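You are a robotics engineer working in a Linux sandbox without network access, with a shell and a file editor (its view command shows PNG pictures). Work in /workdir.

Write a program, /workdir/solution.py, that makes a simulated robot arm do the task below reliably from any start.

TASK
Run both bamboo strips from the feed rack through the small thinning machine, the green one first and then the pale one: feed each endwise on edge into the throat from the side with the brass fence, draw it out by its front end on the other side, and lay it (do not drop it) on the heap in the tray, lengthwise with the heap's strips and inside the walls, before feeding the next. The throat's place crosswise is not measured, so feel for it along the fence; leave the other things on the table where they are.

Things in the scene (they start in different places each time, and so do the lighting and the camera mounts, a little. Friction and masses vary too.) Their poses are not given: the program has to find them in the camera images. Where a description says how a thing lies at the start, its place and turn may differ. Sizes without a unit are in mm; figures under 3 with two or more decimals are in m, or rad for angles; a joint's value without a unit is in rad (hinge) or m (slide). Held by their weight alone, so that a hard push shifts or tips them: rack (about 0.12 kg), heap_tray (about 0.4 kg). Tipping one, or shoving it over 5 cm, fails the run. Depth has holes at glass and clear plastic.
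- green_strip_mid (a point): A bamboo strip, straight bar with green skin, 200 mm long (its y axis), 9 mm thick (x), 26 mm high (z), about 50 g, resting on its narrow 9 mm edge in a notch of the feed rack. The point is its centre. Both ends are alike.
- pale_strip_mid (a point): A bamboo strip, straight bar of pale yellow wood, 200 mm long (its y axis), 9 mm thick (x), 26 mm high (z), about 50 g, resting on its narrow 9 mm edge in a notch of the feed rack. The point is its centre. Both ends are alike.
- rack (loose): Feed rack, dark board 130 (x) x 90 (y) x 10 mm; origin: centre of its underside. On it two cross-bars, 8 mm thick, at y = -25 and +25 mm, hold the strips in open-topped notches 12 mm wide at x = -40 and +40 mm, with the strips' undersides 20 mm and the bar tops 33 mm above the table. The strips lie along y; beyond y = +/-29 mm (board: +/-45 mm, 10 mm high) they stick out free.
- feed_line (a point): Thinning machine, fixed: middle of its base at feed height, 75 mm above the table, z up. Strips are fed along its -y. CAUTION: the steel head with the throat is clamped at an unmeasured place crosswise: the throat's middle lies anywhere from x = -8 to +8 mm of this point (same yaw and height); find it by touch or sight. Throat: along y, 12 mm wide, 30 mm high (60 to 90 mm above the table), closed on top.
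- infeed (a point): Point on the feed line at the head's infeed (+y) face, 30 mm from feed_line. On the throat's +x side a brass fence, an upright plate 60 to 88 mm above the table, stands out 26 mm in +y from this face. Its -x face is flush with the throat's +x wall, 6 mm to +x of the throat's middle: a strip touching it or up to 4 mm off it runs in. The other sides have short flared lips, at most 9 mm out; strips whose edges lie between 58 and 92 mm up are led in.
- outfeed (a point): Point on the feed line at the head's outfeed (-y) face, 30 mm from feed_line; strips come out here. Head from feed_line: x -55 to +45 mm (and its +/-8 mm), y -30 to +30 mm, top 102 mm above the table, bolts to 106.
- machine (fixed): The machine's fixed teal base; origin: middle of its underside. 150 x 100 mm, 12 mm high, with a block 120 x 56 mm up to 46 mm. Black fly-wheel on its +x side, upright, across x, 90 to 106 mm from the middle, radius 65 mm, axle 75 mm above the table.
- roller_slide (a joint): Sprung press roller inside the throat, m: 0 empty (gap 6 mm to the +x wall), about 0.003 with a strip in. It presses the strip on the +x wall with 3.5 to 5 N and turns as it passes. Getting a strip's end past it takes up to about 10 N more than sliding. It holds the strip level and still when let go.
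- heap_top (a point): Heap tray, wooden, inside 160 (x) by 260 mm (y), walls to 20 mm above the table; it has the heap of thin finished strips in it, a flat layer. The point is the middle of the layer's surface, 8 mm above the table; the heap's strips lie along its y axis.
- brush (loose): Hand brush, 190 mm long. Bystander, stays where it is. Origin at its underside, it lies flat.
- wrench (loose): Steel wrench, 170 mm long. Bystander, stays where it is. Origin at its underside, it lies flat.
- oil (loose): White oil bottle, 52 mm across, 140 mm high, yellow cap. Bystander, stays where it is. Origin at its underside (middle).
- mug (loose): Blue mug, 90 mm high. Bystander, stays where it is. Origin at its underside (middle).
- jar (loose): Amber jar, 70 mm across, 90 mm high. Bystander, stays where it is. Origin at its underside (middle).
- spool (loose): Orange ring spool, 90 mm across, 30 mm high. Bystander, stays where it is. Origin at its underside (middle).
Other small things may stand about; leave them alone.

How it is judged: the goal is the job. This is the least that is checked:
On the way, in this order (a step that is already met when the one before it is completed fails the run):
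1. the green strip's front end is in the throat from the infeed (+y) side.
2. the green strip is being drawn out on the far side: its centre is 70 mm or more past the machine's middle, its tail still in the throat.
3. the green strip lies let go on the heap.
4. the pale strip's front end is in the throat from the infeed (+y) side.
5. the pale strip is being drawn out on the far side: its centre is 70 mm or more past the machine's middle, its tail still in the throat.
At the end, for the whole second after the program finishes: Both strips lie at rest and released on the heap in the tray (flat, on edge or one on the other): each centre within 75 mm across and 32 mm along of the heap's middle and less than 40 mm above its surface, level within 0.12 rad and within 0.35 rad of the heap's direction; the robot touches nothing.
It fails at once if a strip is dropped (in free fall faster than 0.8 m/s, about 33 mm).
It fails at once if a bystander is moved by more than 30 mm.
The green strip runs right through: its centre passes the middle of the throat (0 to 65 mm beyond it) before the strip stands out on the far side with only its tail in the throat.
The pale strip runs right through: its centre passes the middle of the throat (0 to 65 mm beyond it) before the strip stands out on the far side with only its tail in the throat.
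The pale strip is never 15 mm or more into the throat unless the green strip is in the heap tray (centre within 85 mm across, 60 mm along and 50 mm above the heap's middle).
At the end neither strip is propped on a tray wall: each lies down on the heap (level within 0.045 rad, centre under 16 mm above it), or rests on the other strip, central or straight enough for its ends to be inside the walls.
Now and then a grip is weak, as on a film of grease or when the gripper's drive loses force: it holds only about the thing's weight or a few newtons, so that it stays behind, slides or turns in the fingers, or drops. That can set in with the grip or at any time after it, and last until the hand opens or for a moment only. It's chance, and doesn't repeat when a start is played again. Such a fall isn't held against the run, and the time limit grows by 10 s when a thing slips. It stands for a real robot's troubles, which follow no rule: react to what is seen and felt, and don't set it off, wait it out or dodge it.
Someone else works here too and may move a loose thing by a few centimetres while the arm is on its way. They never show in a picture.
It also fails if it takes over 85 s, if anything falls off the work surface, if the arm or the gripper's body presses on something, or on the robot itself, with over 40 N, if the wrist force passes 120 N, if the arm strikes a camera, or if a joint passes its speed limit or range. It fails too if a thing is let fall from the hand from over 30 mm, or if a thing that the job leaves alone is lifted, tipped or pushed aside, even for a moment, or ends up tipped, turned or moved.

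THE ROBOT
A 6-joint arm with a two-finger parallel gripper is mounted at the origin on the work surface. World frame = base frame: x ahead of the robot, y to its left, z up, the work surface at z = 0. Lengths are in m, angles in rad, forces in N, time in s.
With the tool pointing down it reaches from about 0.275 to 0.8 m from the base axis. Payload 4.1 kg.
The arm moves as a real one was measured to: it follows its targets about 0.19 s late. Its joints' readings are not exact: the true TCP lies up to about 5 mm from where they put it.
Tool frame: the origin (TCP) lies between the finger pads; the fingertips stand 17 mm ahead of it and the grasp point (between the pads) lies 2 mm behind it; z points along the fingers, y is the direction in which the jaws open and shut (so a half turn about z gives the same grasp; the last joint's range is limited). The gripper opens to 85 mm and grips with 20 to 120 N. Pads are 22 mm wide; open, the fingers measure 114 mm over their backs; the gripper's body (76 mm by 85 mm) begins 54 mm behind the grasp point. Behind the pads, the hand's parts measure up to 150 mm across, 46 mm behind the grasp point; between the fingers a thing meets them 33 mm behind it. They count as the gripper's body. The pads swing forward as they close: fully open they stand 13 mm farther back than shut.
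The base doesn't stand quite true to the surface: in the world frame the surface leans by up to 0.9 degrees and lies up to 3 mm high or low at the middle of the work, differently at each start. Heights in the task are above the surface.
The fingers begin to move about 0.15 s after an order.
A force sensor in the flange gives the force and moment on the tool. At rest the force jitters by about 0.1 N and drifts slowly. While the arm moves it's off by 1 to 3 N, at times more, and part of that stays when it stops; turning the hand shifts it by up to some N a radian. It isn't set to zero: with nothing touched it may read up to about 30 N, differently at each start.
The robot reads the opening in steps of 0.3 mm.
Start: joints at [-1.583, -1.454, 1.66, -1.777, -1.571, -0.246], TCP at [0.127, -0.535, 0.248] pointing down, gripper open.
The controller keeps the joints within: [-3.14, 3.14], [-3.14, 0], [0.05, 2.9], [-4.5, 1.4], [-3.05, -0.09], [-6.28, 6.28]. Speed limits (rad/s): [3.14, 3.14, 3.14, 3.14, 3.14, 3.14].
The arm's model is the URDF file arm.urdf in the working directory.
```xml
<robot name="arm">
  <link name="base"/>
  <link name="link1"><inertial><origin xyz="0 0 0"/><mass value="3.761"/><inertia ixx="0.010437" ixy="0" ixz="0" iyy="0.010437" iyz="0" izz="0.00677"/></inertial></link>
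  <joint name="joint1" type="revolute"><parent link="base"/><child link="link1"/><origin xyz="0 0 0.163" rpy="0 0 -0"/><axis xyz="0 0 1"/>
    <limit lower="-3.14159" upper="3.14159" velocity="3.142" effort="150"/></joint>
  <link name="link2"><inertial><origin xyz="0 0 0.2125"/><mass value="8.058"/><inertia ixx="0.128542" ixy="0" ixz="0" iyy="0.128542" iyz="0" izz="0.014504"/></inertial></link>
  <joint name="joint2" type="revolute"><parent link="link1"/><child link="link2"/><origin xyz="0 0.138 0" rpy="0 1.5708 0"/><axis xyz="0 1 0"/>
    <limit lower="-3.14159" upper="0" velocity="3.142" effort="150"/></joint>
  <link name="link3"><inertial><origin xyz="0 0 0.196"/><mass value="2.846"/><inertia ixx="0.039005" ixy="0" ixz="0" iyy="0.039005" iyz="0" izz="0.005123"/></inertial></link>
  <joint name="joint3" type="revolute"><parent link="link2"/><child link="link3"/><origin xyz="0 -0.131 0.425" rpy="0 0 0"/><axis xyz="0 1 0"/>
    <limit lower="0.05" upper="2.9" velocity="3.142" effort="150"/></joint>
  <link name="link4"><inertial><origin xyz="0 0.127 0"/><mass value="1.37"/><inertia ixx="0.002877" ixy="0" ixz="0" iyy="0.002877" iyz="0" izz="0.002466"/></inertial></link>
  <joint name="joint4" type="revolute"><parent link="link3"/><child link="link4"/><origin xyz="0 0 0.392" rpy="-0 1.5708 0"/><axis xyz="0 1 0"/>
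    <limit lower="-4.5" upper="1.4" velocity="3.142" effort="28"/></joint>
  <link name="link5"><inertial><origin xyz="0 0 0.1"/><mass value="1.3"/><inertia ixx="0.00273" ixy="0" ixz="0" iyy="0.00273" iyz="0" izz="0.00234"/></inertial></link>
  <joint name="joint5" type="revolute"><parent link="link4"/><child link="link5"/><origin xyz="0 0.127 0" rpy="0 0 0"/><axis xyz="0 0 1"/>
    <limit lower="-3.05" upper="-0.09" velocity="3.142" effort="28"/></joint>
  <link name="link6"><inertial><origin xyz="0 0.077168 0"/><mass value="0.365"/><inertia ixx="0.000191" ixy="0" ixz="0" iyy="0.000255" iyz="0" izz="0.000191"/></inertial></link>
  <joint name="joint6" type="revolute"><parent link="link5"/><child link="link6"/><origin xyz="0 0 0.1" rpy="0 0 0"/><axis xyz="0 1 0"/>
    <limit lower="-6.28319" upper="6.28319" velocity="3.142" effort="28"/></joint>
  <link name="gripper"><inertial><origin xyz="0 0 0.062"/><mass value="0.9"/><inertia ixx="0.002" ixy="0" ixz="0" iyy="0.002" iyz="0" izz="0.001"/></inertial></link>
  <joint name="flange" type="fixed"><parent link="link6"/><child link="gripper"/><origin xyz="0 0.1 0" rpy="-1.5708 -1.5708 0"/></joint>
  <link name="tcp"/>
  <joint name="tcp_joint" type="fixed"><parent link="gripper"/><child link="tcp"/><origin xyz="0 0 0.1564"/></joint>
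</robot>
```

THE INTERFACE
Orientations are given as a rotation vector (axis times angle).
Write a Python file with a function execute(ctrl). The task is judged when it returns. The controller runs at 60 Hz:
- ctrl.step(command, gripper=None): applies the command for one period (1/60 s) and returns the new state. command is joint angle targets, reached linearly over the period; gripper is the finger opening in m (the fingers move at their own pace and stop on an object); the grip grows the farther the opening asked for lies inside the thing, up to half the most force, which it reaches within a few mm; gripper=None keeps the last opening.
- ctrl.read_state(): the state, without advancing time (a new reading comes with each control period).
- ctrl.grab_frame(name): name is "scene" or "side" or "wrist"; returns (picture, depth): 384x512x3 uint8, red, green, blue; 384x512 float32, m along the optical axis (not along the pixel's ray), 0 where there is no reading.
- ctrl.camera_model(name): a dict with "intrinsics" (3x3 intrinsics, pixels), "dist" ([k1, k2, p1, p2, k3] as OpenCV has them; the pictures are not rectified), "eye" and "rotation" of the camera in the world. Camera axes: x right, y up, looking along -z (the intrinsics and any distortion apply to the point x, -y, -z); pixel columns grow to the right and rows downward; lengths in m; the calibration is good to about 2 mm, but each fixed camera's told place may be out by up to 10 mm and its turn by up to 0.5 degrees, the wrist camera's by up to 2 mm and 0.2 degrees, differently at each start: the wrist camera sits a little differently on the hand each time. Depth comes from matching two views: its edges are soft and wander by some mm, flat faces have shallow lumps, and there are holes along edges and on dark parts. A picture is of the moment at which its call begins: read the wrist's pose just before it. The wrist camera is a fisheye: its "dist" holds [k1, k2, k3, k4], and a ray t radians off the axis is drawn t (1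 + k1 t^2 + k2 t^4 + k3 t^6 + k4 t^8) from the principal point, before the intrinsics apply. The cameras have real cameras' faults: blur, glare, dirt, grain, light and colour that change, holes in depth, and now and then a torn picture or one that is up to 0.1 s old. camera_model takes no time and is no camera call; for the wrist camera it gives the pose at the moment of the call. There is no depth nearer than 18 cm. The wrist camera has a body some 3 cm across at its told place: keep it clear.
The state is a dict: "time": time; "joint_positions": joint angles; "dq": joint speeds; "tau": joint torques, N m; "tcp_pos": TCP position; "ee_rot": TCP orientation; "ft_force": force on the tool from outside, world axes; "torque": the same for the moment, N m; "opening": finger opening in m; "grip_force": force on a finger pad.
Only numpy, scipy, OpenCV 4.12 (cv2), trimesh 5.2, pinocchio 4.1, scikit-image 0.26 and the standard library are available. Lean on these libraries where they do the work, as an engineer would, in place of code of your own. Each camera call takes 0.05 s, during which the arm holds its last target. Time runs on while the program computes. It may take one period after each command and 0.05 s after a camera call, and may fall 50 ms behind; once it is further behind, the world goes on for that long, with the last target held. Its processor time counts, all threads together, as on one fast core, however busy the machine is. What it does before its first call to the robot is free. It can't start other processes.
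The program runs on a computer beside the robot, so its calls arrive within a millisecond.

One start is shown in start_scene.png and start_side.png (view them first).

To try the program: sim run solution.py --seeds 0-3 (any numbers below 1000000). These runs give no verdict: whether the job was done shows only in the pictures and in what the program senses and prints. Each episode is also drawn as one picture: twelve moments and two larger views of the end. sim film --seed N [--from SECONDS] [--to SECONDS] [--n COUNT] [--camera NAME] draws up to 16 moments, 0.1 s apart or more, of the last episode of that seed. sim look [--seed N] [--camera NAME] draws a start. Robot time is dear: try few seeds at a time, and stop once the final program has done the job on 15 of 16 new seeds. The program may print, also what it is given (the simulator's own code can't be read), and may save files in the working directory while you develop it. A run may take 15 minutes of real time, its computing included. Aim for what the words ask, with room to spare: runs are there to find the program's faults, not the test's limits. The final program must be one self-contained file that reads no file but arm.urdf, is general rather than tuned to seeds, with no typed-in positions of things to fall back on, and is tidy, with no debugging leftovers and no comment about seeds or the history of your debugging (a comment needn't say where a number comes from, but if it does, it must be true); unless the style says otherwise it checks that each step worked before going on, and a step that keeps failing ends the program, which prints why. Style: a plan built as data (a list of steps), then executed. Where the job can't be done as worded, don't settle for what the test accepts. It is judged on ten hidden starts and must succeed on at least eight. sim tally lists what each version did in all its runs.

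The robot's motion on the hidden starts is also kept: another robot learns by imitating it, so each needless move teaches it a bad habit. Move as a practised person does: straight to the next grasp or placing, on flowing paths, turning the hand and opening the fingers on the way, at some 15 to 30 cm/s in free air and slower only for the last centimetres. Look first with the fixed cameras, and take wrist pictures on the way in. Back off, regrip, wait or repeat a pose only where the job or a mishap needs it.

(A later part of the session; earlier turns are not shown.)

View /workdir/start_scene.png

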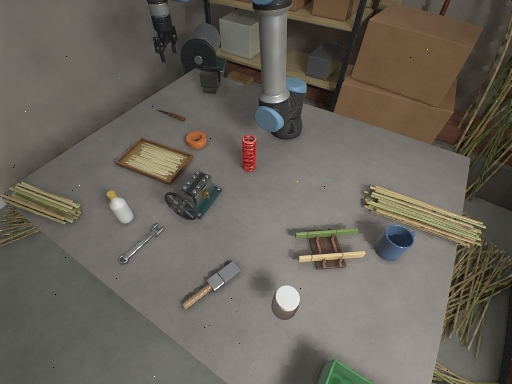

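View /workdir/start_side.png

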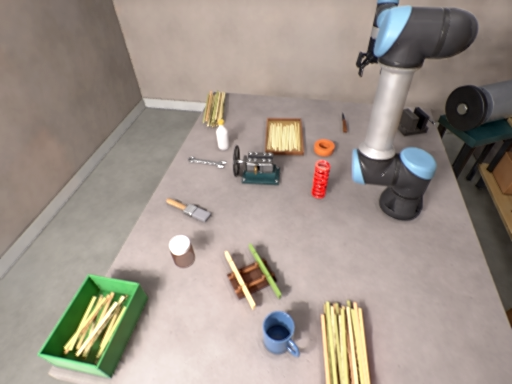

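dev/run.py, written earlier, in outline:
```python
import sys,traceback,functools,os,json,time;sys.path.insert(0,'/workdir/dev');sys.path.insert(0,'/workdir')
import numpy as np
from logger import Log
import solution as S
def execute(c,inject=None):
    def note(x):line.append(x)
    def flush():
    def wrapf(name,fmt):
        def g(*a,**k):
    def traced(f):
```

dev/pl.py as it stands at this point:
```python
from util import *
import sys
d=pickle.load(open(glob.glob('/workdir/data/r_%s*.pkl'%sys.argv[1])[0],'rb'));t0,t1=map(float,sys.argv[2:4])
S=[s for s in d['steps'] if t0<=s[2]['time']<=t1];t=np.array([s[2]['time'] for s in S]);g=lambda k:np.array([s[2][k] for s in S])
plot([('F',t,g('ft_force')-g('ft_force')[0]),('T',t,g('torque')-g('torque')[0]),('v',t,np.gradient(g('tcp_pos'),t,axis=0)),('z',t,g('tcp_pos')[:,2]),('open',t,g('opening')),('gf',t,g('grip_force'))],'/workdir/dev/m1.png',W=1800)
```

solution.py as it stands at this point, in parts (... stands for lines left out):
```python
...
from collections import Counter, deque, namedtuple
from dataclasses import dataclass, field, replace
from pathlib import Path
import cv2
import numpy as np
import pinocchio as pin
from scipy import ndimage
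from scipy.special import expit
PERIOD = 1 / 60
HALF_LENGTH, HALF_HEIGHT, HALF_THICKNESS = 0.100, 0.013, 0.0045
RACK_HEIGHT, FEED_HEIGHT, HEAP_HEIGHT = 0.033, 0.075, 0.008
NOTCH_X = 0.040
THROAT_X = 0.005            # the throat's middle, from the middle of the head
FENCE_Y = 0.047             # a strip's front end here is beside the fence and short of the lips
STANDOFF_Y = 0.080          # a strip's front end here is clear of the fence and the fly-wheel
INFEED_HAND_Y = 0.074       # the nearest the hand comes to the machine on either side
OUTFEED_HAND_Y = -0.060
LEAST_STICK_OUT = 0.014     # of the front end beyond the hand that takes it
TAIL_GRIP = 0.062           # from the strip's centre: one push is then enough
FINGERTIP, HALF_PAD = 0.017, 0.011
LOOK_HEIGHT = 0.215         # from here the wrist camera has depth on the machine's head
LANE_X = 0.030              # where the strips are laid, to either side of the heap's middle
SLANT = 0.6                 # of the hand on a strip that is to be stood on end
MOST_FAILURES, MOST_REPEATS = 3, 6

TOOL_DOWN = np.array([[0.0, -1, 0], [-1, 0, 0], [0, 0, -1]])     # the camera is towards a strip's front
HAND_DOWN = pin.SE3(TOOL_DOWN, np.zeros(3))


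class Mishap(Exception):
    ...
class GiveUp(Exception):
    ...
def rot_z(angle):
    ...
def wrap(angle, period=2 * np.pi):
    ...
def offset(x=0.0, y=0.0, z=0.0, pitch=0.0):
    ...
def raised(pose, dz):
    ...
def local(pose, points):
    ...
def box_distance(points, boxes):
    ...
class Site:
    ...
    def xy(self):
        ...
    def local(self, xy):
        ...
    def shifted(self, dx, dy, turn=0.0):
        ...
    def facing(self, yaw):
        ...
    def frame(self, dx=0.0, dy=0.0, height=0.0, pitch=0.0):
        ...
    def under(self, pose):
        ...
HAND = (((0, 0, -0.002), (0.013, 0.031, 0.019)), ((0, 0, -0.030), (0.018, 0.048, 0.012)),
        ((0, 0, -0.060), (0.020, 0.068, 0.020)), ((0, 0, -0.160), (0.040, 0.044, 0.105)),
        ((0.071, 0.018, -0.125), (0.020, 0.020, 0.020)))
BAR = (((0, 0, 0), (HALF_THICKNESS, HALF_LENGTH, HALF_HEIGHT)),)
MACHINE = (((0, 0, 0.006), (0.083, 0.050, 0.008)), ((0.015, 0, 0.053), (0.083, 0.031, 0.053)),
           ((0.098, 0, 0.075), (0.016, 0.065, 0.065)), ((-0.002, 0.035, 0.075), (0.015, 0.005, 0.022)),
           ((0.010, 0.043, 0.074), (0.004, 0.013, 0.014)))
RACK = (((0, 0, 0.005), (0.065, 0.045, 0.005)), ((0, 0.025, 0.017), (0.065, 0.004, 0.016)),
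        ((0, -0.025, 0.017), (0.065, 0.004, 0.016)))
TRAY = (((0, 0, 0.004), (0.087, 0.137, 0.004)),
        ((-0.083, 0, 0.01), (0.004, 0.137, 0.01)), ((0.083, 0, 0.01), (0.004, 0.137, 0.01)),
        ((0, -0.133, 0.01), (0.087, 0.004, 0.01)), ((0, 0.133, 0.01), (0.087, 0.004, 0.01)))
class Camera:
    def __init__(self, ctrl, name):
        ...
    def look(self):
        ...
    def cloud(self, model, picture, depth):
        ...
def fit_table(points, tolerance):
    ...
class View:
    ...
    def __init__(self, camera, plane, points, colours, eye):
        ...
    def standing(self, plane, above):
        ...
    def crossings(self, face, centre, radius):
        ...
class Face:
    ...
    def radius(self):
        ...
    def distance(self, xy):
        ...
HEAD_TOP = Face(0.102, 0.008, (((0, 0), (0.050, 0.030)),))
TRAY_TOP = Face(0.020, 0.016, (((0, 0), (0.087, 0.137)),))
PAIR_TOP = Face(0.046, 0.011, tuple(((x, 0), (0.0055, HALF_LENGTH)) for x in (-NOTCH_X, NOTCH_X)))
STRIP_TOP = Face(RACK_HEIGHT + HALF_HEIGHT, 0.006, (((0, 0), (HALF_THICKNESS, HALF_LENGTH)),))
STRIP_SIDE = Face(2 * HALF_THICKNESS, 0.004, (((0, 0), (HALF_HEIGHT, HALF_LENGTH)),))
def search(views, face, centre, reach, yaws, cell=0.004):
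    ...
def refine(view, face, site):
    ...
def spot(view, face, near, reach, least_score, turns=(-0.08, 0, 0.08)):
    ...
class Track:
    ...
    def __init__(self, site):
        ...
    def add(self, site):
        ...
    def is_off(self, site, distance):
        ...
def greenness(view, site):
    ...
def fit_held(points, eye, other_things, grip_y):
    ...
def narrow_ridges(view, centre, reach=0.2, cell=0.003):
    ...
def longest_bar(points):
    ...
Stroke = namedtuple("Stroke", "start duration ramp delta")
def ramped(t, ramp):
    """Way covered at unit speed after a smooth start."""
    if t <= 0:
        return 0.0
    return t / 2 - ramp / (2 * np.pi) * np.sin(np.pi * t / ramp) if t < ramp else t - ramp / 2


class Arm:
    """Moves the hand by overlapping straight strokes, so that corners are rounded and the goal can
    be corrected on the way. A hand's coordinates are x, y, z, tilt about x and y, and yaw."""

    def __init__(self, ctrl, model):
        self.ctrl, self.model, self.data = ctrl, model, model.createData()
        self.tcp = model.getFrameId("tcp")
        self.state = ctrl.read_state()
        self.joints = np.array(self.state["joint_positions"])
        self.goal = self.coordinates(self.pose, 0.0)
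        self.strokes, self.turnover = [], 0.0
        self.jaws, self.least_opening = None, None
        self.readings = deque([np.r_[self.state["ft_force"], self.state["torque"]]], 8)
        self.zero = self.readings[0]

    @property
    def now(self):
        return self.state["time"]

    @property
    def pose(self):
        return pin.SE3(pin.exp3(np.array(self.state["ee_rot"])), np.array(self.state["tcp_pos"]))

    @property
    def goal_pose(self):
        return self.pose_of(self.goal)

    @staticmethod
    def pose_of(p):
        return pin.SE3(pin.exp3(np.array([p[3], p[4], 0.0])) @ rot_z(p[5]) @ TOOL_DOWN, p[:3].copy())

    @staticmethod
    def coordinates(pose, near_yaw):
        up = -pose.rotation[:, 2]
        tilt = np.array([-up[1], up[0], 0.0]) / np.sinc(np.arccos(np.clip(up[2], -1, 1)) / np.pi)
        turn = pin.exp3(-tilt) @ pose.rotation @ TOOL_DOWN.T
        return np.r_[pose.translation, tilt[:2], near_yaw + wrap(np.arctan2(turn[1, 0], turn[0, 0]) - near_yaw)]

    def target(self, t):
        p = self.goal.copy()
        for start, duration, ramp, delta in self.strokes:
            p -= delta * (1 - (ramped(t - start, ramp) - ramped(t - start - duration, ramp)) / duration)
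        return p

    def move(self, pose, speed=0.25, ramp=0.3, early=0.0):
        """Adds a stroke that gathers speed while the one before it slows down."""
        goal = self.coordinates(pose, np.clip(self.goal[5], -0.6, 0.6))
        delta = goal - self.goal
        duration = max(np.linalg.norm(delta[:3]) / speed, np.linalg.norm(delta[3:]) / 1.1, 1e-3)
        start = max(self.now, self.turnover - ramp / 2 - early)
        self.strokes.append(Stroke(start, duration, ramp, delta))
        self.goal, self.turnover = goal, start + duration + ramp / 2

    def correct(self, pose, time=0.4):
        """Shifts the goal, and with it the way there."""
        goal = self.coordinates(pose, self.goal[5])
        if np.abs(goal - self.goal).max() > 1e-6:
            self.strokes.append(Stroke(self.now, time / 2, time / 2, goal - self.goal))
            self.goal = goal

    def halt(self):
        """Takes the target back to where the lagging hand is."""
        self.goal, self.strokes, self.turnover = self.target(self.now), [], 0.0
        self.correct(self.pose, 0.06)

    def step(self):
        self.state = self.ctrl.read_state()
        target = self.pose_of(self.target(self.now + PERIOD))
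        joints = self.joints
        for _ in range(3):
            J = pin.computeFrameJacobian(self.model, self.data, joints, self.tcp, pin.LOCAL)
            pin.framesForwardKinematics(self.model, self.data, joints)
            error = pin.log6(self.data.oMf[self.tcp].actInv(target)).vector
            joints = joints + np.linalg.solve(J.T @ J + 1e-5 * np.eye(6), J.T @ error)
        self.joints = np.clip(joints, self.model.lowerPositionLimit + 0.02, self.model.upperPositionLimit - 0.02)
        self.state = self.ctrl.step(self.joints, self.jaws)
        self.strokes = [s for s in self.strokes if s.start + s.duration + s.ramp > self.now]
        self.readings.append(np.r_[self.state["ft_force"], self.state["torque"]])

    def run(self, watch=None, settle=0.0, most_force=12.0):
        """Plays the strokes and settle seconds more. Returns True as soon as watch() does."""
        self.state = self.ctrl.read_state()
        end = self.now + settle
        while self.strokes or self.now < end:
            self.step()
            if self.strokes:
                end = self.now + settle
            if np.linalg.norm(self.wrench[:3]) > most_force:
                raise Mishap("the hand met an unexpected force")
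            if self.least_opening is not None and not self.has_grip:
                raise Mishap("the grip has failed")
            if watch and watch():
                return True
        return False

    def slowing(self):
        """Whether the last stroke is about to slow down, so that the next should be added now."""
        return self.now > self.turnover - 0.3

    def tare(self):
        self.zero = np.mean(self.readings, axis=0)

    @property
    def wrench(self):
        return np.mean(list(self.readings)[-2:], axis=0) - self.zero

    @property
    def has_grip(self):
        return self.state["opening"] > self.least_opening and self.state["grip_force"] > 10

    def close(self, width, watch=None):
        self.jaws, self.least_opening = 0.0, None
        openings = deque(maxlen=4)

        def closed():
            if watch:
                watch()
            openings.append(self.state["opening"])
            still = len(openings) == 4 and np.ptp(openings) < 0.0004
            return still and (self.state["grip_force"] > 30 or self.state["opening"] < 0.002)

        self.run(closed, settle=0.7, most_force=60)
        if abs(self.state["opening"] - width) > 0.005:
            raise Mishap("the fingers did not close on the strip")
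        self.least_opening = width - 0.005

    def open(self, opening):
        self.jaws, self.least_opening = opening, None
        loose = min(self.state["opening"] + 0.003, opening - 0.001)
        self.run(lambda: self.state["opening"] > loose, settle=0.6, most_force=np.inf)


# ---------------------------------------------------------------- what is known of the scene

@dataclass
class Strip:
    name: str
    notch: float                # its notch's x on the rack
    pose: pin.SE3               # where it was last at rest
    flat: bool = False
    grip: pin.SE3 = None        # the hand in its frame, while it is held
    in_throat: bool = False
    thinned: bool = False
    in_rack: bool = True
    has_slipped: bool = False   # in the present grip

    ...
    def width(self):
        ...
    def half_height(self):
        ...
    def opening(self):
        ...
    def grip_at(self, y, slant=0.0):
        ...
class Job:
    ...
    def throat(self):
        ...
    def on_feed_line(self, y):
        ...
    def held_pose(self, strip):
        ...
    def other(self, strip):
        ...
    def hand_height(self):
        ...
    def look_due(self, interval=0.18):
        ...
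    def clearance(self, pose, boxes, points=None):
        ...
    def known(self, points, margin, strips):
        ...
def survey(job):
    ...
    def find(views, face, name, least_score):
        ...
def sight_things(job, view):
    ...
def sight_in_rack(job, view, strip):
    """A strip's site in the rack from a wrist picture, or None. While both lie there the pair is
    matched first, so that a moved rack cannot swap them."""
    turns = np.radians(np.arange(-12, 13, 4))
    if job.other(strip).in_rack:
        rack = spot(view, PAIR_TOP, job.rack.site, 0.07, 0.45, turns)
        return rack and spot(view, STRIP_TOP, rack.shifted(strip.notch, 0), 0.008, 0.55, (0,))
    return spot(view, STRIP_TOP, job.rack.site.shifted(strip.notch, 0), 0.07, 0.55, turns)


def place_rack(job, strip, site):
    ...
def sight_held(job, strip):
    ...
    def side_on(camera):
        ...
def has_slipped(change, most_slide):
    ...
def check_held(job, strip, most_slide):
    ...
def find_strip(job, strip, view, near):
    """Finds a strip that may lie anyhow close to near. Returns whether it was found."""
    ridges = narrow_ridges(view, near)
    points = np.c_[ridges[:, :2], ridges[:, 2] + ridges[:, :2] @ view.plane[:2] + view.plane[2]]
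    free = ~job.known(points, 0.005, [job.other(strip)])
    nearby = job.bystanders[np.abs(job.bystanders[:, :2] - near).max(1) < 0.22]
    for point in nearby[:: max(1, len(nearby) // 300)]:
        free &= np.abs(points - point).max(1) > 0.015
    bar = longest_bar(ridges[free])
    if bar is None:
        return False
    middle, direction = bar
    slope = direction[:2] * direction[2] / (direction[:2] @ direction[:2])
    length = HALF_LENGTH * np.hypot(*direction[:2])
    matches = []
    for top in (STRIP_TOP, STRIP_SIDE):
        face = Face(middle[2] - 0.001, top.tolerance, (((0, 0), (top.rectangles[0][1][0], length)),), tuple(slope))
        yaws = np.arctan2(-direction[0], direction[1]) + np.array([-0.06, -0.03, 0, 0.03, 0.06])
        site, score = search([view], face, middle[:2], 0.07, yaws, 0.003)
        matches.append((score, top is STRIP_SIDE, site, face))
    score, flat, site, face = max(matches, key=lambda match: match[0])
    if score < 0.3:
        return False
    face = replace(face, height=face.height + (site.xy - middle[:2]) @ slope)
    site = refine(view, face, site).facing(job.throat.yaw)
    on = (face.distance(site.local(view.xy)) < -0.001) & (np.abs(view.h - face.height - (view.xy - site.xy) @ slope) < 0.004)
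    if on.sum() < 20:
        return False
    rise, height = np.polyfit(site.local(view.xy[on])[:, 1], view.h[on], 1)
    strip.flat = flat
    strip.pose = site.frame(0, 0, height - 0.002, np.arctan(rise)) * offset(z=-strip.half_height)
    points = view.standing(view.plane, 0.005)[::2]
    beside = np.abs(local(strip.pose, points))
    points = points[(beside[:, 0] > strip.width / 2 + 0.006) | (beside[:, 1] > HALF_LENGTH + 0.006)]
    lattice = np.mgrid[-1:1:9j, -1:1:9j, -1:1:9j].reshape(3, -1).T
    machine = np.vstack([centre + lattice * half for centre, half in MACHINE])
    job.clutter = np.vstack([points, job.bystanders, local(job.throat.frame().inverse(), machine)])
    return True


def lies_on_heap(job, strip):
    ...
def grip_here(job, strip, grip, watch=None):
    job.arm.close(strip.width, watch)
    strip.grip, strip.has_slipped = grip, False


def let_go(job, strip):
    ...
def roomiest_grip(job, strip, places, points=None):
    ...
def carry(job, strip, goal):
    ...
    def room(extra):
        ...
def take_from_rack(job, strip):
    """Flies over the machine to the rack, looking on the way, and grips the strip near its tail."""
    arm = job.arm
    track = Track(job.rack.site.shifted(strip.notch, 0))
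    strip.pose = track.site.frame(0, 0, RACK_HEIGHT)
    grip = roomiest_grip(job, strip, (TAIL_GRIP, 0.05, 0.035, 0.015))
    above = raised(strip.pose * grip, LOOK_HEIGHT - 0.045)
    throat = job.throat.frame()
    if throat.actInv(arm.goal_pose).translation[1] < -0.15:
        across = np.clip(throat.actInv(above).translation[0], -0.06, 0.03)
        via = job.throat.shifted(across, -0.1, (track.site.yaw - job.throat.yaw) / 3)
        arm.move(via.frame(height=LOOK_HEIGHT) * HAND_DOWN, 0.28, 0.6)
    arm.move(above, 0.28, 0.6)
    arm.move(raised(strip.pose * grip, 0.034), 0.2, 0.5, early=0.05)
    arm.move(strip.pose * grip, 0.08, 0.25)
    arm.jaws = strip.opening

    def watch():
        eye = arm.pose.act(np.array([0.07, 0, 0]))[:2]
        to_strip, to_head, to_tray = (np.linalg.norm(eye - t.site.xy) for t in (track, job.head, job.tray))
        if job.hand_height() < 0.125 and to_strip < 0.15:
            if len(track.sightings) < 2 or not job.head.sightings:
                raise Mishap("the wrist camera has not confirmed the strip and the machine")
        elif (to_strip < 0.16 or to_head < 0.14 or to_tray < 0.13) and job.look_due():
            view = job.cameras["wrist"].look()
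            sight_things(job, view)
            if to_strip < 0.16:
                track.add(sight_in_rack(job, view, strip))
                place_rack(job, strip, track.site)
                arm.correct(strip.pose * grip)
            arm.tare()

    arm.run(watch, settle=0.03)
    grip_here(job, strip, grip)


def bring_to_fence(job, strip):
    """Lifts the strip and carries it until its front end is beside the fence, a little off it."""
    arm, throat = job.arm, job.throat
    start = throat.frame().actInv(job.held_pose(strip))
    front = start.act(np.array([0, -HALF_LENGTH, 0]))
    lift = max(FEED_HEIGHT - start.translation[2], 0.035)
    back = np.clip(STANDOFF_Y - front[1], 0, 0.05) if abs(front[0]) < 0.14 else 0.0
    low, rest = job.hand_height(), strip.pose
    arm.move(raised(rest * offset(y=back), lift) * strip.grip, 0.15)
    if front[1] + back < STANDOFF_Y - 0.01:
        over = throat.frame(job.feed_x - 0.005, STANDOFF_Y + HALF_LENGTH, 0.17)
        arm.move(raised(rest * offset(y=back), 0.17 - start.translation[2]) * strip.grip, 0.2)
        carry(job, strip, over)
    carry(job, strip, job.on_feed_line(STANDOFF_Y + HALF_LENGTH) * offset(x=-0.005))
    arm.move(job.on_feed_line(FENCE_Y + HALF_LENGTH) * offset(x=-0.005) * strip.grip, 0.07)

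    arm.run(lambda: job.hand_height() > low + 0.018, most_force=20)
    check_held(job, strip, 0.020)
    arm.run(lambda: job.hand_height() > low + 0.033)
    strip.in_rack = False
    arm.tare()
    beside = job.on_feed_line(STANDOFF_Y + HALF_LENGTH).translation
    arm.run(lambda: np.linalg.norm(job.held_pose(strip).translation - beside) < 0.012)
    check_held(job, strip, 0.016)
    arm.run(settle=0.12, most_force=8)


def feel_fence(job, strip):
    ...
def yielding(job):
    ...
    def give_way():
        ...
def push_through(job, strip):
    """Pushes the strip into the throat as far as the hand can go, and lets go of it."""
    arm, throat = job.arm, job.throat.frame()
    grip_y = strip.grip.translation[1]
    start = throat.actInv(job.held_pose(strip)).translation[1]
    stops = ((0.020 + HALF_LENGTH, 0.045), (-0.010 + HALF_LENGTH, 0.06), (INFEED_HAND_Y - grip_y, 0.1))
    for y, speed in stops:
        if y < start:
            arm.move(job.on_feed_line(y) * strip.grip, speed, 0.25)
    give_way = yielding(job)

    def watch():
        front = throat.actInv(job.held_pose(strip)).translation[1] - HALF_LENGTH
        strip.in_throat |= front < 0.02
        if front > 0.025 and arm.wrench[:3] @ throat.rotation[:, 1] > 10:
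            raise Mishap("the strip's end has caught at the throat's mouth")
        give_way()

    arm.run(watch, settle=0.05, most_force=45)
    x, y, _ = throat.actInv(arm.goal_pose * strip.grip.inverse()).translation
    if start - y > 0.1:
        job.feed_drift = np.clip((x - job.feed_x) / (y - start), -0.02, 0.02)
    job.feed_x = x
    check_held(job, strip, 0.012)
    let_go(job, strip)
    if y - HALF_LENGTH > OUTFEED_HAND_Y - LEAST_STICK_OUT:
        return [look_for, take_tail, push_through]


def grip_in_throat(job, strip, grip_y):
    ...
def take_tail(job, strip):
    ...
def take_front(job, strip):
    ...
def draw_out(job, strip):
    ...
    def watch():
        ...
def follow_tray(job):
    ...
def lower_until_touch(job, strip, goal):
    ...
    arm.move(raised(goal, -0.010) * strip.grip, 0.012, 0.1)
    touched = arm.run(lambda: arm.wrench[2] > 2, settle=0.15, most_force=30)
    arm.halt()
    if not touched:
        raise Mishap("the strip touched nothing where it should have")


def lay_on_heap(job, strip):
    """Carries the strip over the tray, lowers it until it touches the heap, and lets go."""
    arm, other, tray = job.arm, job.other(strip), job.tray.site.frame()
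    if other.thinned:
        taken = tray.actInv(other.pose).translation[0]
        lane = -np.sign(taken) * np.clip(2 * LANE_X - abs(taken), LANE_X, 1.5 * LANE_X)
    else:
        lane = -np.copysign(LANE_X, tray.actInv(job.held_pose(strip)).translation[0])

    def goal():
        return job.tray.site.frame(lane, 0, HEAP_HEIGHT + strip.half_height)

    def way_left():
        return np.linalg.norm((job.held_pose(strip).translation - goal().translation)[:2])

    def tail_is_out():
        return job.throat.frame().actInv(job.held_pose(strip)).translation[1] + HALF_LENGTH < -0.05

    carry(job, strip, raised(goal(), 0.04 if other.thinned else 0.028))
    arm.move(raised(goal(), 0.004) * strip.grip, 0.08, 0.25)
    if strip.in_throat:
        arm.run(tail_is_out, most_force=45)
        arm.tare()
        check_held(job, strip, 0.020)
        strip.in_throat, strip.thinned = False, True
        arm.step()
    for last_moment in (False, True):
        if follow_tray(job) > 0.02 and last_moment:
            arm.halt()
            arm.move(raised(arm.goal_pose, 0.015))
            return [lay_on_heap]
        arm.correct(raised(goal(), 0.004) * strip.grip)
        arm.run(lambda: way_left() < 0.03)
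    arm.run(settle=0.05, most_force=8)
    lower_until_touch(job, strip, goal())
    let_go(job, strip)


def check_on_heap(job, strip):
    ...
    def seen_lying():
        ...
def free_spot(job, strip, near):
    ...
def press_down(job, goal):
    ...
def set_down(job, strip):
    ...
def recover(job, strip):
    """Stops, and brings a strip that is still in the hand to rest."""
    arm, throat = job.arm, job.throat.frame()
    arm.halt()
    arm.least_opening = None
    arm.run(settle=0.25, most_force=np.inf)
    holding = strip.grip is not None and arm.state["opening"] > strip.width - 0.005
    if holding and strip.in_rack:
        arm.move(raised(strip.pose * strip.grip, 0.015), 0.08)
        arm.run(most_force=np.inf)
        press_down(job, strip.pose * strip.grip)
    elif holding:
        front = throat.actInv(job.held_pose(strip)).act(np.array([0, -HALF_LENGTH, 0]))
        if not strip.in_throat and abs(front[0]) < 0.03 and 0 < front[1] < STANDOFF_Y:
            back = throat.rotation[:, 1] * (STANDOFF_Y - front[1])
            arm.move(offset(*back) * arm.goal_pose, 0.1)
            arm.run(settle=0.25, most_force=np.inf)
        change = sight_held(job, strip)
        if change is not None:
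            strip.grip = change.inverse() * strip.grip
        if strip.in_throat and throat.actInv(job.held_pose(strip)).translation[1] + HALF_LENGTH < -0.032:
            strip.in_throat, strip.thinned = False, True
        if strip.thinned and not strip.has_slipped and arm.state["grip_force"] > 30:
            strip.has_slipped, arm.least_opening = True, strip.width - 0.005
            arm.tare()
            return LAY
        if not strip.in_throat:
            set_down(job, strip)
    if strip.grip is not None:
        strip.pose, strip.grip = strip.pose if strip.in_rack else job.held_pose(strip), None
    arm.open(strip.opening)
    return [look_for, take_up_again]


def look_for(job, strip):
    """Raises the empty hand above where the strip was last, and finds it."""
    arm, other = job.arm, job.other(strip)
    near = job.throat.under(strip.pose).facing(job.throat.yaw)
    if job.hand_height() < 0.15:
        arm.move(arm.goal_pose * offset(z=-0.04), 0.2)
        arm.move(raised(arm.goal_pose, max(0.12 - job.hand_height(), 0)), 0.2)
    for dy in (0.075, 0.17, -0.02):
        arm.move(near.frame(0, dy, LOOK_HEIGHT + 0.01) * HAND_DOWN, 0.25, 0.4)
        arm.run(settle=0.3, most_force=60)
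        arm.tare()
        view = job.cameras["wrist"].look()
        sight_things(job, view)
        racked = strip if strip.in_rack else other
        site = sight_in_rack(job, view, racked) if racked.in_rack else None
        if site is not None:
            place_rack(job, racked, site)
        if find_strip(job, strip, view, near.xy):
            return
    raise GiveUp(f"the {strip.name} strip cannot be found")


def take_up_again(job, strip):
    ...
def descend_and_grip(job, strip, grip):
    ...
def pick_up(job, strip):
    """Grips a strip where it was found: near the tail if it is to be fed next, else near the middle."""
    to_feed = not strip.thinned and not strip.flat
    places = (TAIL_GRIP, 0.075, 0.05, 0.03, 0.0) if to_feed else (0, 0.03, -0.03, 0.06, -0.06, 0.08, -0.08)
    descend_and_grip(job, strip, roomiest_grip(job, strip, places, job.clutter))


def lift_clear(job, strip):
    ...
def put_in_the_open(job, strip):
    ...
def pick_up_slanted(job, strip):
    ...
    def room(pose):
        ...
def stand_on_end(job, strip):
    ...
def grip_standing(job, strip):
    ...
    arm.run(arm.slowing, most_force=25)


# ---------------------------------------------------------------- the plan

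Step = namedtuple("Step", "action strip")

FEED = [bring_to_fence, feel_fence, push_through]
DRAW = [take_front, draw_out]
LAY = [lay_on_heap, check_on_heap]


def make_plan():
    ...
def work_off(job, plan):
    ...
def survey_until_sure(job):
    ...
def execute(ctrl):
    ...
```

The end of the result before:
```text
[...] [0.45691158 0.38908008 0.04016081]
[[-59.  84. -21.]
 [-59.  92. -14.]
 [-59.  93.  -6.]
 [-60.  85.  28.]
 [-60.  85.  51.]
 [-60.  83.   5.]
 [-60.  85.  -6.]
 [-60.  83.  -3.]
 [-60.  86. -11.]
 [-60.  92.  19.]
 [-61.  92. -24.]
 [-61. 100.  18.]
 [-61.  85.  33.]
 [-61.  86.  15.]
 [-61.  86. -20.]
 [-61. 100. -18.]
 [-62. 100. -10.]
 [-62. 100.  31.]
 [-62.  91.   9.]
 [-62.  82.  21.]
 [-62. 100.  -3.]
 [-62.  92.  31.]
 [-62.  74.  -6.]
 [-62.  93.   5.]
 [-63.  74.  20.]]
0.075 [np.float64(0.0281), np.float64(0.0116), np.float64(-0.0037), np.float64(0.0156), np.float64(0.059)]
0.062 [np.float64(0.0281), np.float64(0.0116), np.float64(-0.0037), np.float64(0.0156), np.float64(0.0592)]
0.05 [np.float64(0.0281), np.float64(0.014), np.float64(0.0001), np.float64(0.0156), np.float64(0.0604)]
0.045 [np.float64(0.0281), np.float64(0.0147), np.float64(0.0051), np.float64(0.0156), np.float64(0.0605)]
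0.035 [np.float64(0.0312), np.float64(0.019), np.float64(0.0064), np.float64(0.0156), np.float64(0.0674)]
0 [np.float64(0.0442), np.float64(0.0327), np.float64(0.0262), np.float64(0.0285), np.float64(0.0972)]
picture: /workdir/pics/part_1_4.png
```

```bash
cd /workdir; python - <<'E'
s=open('solution.py').read()
def rep(a,b):
    global s
    assert s.count(a)==1,a
    s=s.replace(a,b)
rep("height - 0.002, np.arctan","height, np.arctan")
rep("TAIL_GRIP = 0.062           # from the strip's centre: one push is then enough","TAIL_GRIP = 0.068           # from the strip's centre: after one push it is balanced in the throat\nFEED_GRIPS = (TAIL_GRIP, 0.057, 0.046, 0.0)     # best first; all miss the rack's cross-bars")
rep("LEAST_STICK_OUT = 0.014","LEAST_STICK_OUT = 0.010")
rep("(TAIL_GRIP, 0.05, 0.035, 0.015)","FEED_GRIPS")
rep("(TAIL_GRIP, 0.075, 0.05, 0.03, 0.0) if","FEED_GRIPS + (0.08, 0.025) if")
rep("""        return [look_for, take_tail, push_through]
""","""        return [look_for, take_tail, push_through]
    if y > 0.018:       # tail-heavy, so it may have sagged
        return [look_for]
""")
rep('self.state["grip_force"] > 10','self.state["grip_force"] > FIRM_GRIP')
rep('(self.state["grip_force"] > 30 or','(self.state["grip_force"] > FIRM_GRIP or')
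rep('arm.state["grip_force"] > 30','arm.state["grip_force"] > FIRM_GRIP')
rep("MOST_FAILURES, MOST_REPEATS","FIRM_GRIP = 30.0            # N on a pad, half of what a sound grip gives\nMOST_FAILURES, MOST_REPEATS")
rep("""        return rack and spot(view, STRIP_TOP, rack.shifted(strip.notch, 0), 0.008, 0.55, (0,))
    return spot(view, STRIP_TOP, job.rack.site.shifted(strip.notch, 0), 0.07, 0.55, turns)
""","""        site = rack and spot(view, STRIP_TOP, rack.shifted(strip.notch, 0), 0.008, 0.55, (0,))
    else:
        site = spot(view, STRIP_TOP, job.rack.site.shifted(strip.notch, 0), 0.07, 0.55, turns)
    return site if site and shows_an_end(view, site) else None


def shows_an_end(view, site):
    xy, on = view.crossings(STRIP_TOP, site.xy, 0.17)
    x, y = site.local(xy).T
    for end in (-HALF_LENGTH, HALF_LENGTH):
        there = (np.abs(x) < 0.006) & (np.abs(y - end) < 0.009)
        if np.sum(there & on) >= 4 and np.sum(there & ~on & (np.abs(y) > HALF_LENGTH)) >= 3:
            return True
    return False
""")
rep("""    has_slipped: bool = False   # in the present grip
""","""    slipped: bool = False       # since it was last gripped after a look
""")
rep("strip.grip, strip.has_slipped = grip, False","strip.grip, strip.slipped = grip, False")
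rep("not strip.has_slipped and","not strip.slipped and")
rep("strip.has_slipped, arm.least","strip.slipped, arm.least")
rep("""        arm.move(raised(strip.pose * strip.grip, 0.015), 0.08)
        arm.run(most_force=np.inf)
        press_down(job, strip.pose * strip.grip)
""","""        start = strip.pose * strip.grip
        arm.move(raised(start, min(arm.goal[2] - start.translation[2], 0.015)), 0.08)
        arm.run(most_force=np.inf)
        press_down(job, start)
        if not strip.slipped and np.linalg.norm(arm.pose.translation - start.translation) < 0.002:
            return [grip_afresh] + FEED + DRAW + LAY
""")
rep('''def look_for(job''','''def grip_afresh(job, strip):
    """Opens and closes the fingers on a strip that is back in its notch."""
    strip.slipped = True
    job.arm.open(strip.opening)
    job.arm.run(settle=0.1)
    job.arm.close(strip.width)


def look_for(job''')
open('solution.py','w').write(s)
E
cat > dev/inj.py <<'E'
import sys;sys.path.insert(0,'/workdir/dev')
import run,json
def make(F):
  # F: (stage, strip, delay, duration, pad force or None to let drop, hide)
  def inject(c):
    F_=[dict(zip('stage strip delay dur force hide'.split(),f),t=None,done=False,c=.0087) for f in F]
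    raw=c.c
    class Hide:
        on=False
        def __getattr__(s,n):return getattr(raw,n)
        def f(s,st):
            if s.on and st['opening']>.004:st=dict(st,grip_force=60.)
            return st
        def step(s,q,g):return s.f(raw.step(q,g))
        def read_state(s):return s.f(raw.read_state())
    c.c=H=Hide()
    def hook(g):
        st=raw.read_state();t=st['time']
        for f in F_:
            if f['done']:continue
            if f['t'] is None and c.stage and c.stage[:2]==(f['stage'],f['strip']) and t>c.stage[2]+f['delay']:f['t']=t;print('INJECT',round(t,2),f['stage'])
            if f['t'] is None:continue
            if t>f['t']+f['dur'] or g>0:
                f['done']=True;H.on=False;continue
            H.on=f['hide']
            if f['force'] is None:return .013
            if t>f['t']+.3:f['c']=min(.0095,max(.006,f['c']+2e-6*max(-5,min(5,st['grip_force']-f['force']))))
            return f['c'] if st['opening']>.004 and (st['grip_force']>0 or t<f['t']+.5) else 0.
        return g
    c.hook=hook
  return lambda c:run.execute(c,inject)
E
cat > dev/iA.py <<'E'
import sys;sys.path.insert(0,'/workdir/dev');import inj
execute=inj.make([('bring_to_fence','green',1.0,.35,None,False),('lay_on_heap','pale',.55,.35,None,False)])
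E
sim run dev/iA.py --seeds 9-10 --film
```

```text
seed 9: ran (44.25 s, 0.27 s of it while the program computed)
  peaks (forces smoothed over 0.04 s; joint_speed as a share of its limit): {'wrist_N': 12.39, 'joint_speed': 0.23}; upsets: ['heap_tray was moved 22 mm at 19.3 s']
  printed:
    survey head(614.3 1.2 -2.0) rack(415.4 217.6 19.2) tray(524.5 -231.3 8.7) green-0.04 |0.2 take_from_rack - - (387.6 201.0 20.3) (387.2 202.6 20.3) (387.4 202.5 20.1) - head(623.2 -4.0 -1.8) n2 tray(537.2 -237.1 9.1) n5 s68
    INJECT 6.81 bring_to_fence
    |5.8 bring_to_fence held:[ 0.  -0.1 -4.2] p-1.5 y-0.0
    7.0 s, bring_to_fence (green strip): the grip has failed
    |7.0 recover held:[  0.  115.3  33.1] p21.0 y-0.0 |7.6 look_for (465.7 222.1 19.3) find:True flat0 [527.  185.3  15.5] p-0.3 y8.1 |9.2 take_up_again ['pick_up', 'bring_to_fence']
    |9.2 pick_up |12.0 bring_to_fence held:[ 0.  -0.1 -1.9] p-1.5 y-0.0 held:[ 0.  -0.1 -1.9] p-1.5 y-0.0 |13.9 feel_fence x1.5 d0.000 |14.8 push_through held:[ 0.  -2.2  1.7] p3.0 y-0.0 x1.1 d0.002 |17.4 take_front |19.3 draw_out |20.3 lay_on_heap held:[ 0. -1. -2.] p0.0 y-0.0 TRAYMOVED (514.5 -246.5 8.4)  touch:-0.0 |22.4 check_on_heap [-28.1  -4.   19.6] p-0.1 y0.5
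    |23.2 take_from_rack - - (465.2 222.7 19.6) (465.1 222.8 19.1) - head(623.6 -3.4 -1.3) n5 tray(517.4 -247.7 8.9) n5 s68
    |27.0 bring_to_fence held:[ 0.  0. -2.] p0.0 y-0.0 held:[ 0.  -0.1 -4.2] p-1.5 y-0.0 |29.0 feel_fence x1.5 d0.002 |29.8 push_through
    31.3 s, push_through (pale strip): the grip has failed
    |31.3 recover held:[ 0.  2. -6.] p0.0 y-0.0 |31.9 look_for find:True flat0 [637.1  74.   72.7] p-3.6 y-1.8 |33.2 take_up_again ['take_tail', 'push_through']
    INJECT 39.99 lay_on_heap
    |33.2 take_tail |35.2 push_through held:[ 0.   3.9 -2.3] p-1.5 y-0.0 x0.8 d0.002 |36.4 take_front |38.3 draw_out |39.4 lay_on_heap held:[ 0.   0.2 -3.9] p-1.5 y-0.0 
    40.2 s, lay_on_heap (pale strip): the grip has failed
    |40.2 recover held:[  0.   -3.  -29.2] p-7.5 y-0.0 |40.8 look_for find:True flat0 [ 573.1 -226.3   25.5] p-0.6 y4.6 |42.5 take_up_again []
    Both strips are thinned and lie on the heap.
    log r 932216
seed 10: ran (45.78 s, 0.21 s of it while the program computed)
  peaks (forces smoothed over 0.04 s; joint_speed as a share of its limit): {'wrist_N': 10.99, 'joint_speed': 0.23}
  printed:
    survey head(573.1 -15.8 -2.9) rack(539.9 349.4 -1.4) tray(532.2 -276.6 0.4) green+0.04 |0.1 take_from_rack - - (583.6 346.4 -1.1) (584.0 346.6 -0.7) (583.7 344.9 -0.8) - head(578.0 -25.4 -4.3) n4 tray(540.9 -286.2 0.6) n5 s68
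    INJECT 7.1 bring_to_fence
    |6.1 bring_to_fence held:[  0.   -0.3 -10.2] p-1.5 y-0.0
    7.3 s, bring_to_fence (green strip): the grip has failed
    |7.3 recover held:None |7.9 look_for - find:True flat0 [603.6 188.7  15.3] p0.2 y3.3 |9.2 take_up_again ['pick_up', 'bring_to_fence']
    |9.2 pick_up |11.7 bring_to_fence held:[  0.  -4. -10.] p0.0 y-0.0 held:[  0.   -2.3 -12.2] p-1.5 y-0.0 |13.2 feel_fence x-2.1 d0.000 |13.8 push_through held:[ 0. -6. -8.] p0.0 y-0.0 x-2.8 d0.005 |16.2 take_front |18.2 draw_out |19.3 lay_on_heap held:[  0.  -15.7 -12. ] p0.0 y-0.0   touch:0.0 |21.3 check_on_heap [-25.2  -4.   20.5] p-0.1 y0.2
    |22.2 take_from_rack - - (507.1 338.2 -3.0) (507.1 339.1 -3.1) (506.9 338.2 -2.7) - head(577.6 -25.2 -4.3) n5 tray(540.5 -285.8 0.6) n5 s68
    INJECT 35.43 lay_on_heap
    |26.4 bring_to_fence held:[  0.   0. -12.] p0.0 y-0.0 held:[ 0. -8. -8.] p0.0 y-0.0 |28.5 feel_fence x-1.0 d0.005 |29.4 push_through held:[ 0. -8. -8.] p0.0 y-0.0 x-2.5 d0.010 |31.8 take_front |33.8 draw_out |34.9 lay_on_heap held:[  0.  -11.7 -12. ] p0.0 y-0.0 
    35.6 s, lay_on_heap (pale strip): the grip has failed
    |35.6 recover held:None |36.2 look_for find:True flat1 [ 607.3 -262.9   13.1] p0.0 y0.0 |38.0 take_up_again ['pick_up', 'lift_clear']
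    |38.0 pick_up |40.5 lift_clear |40.8 lay_on_heap  TRAYMOVED (519.3 -305.0 0.1) |41.4 lay_on_heap  TRAYMOVED (504.1 -315.4 0.7) touch:1.4 |43.1 check_on_heap [48.9  2.1 12.1] p-0.1 y0.4
    Both strips are thinned and lie on the heap.
    log r 930469
seed 9 drawn, picture: /workdir/pics/film_31_9.png
seed 10 drawn, picture: /workdir/pics/film_31_10.png
2 run
```

View /workdir/pics/film_31_10.png

```bash
cd /workdir; sim film --seed 10 --from 39.5 --to 43.5 --n 9 --camera wrist; cd dev; python pl.py 930469 38 46
```

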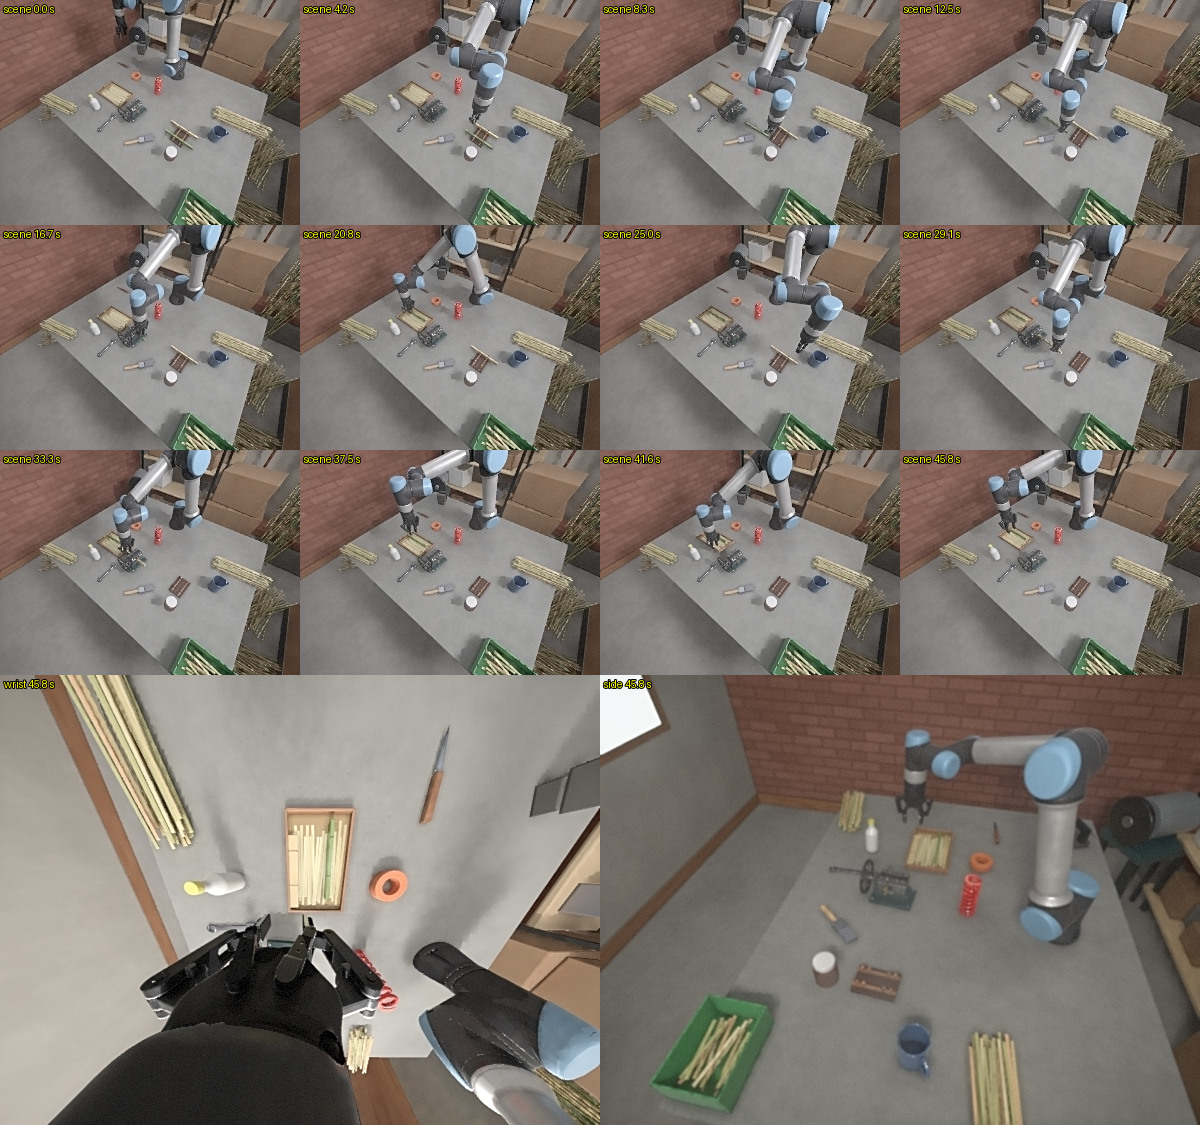

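```text
picture: /workdir/pics/part_2_10.png
```

View /workdir/pics/part_2_10.png

View /workdir/dev/m1.png

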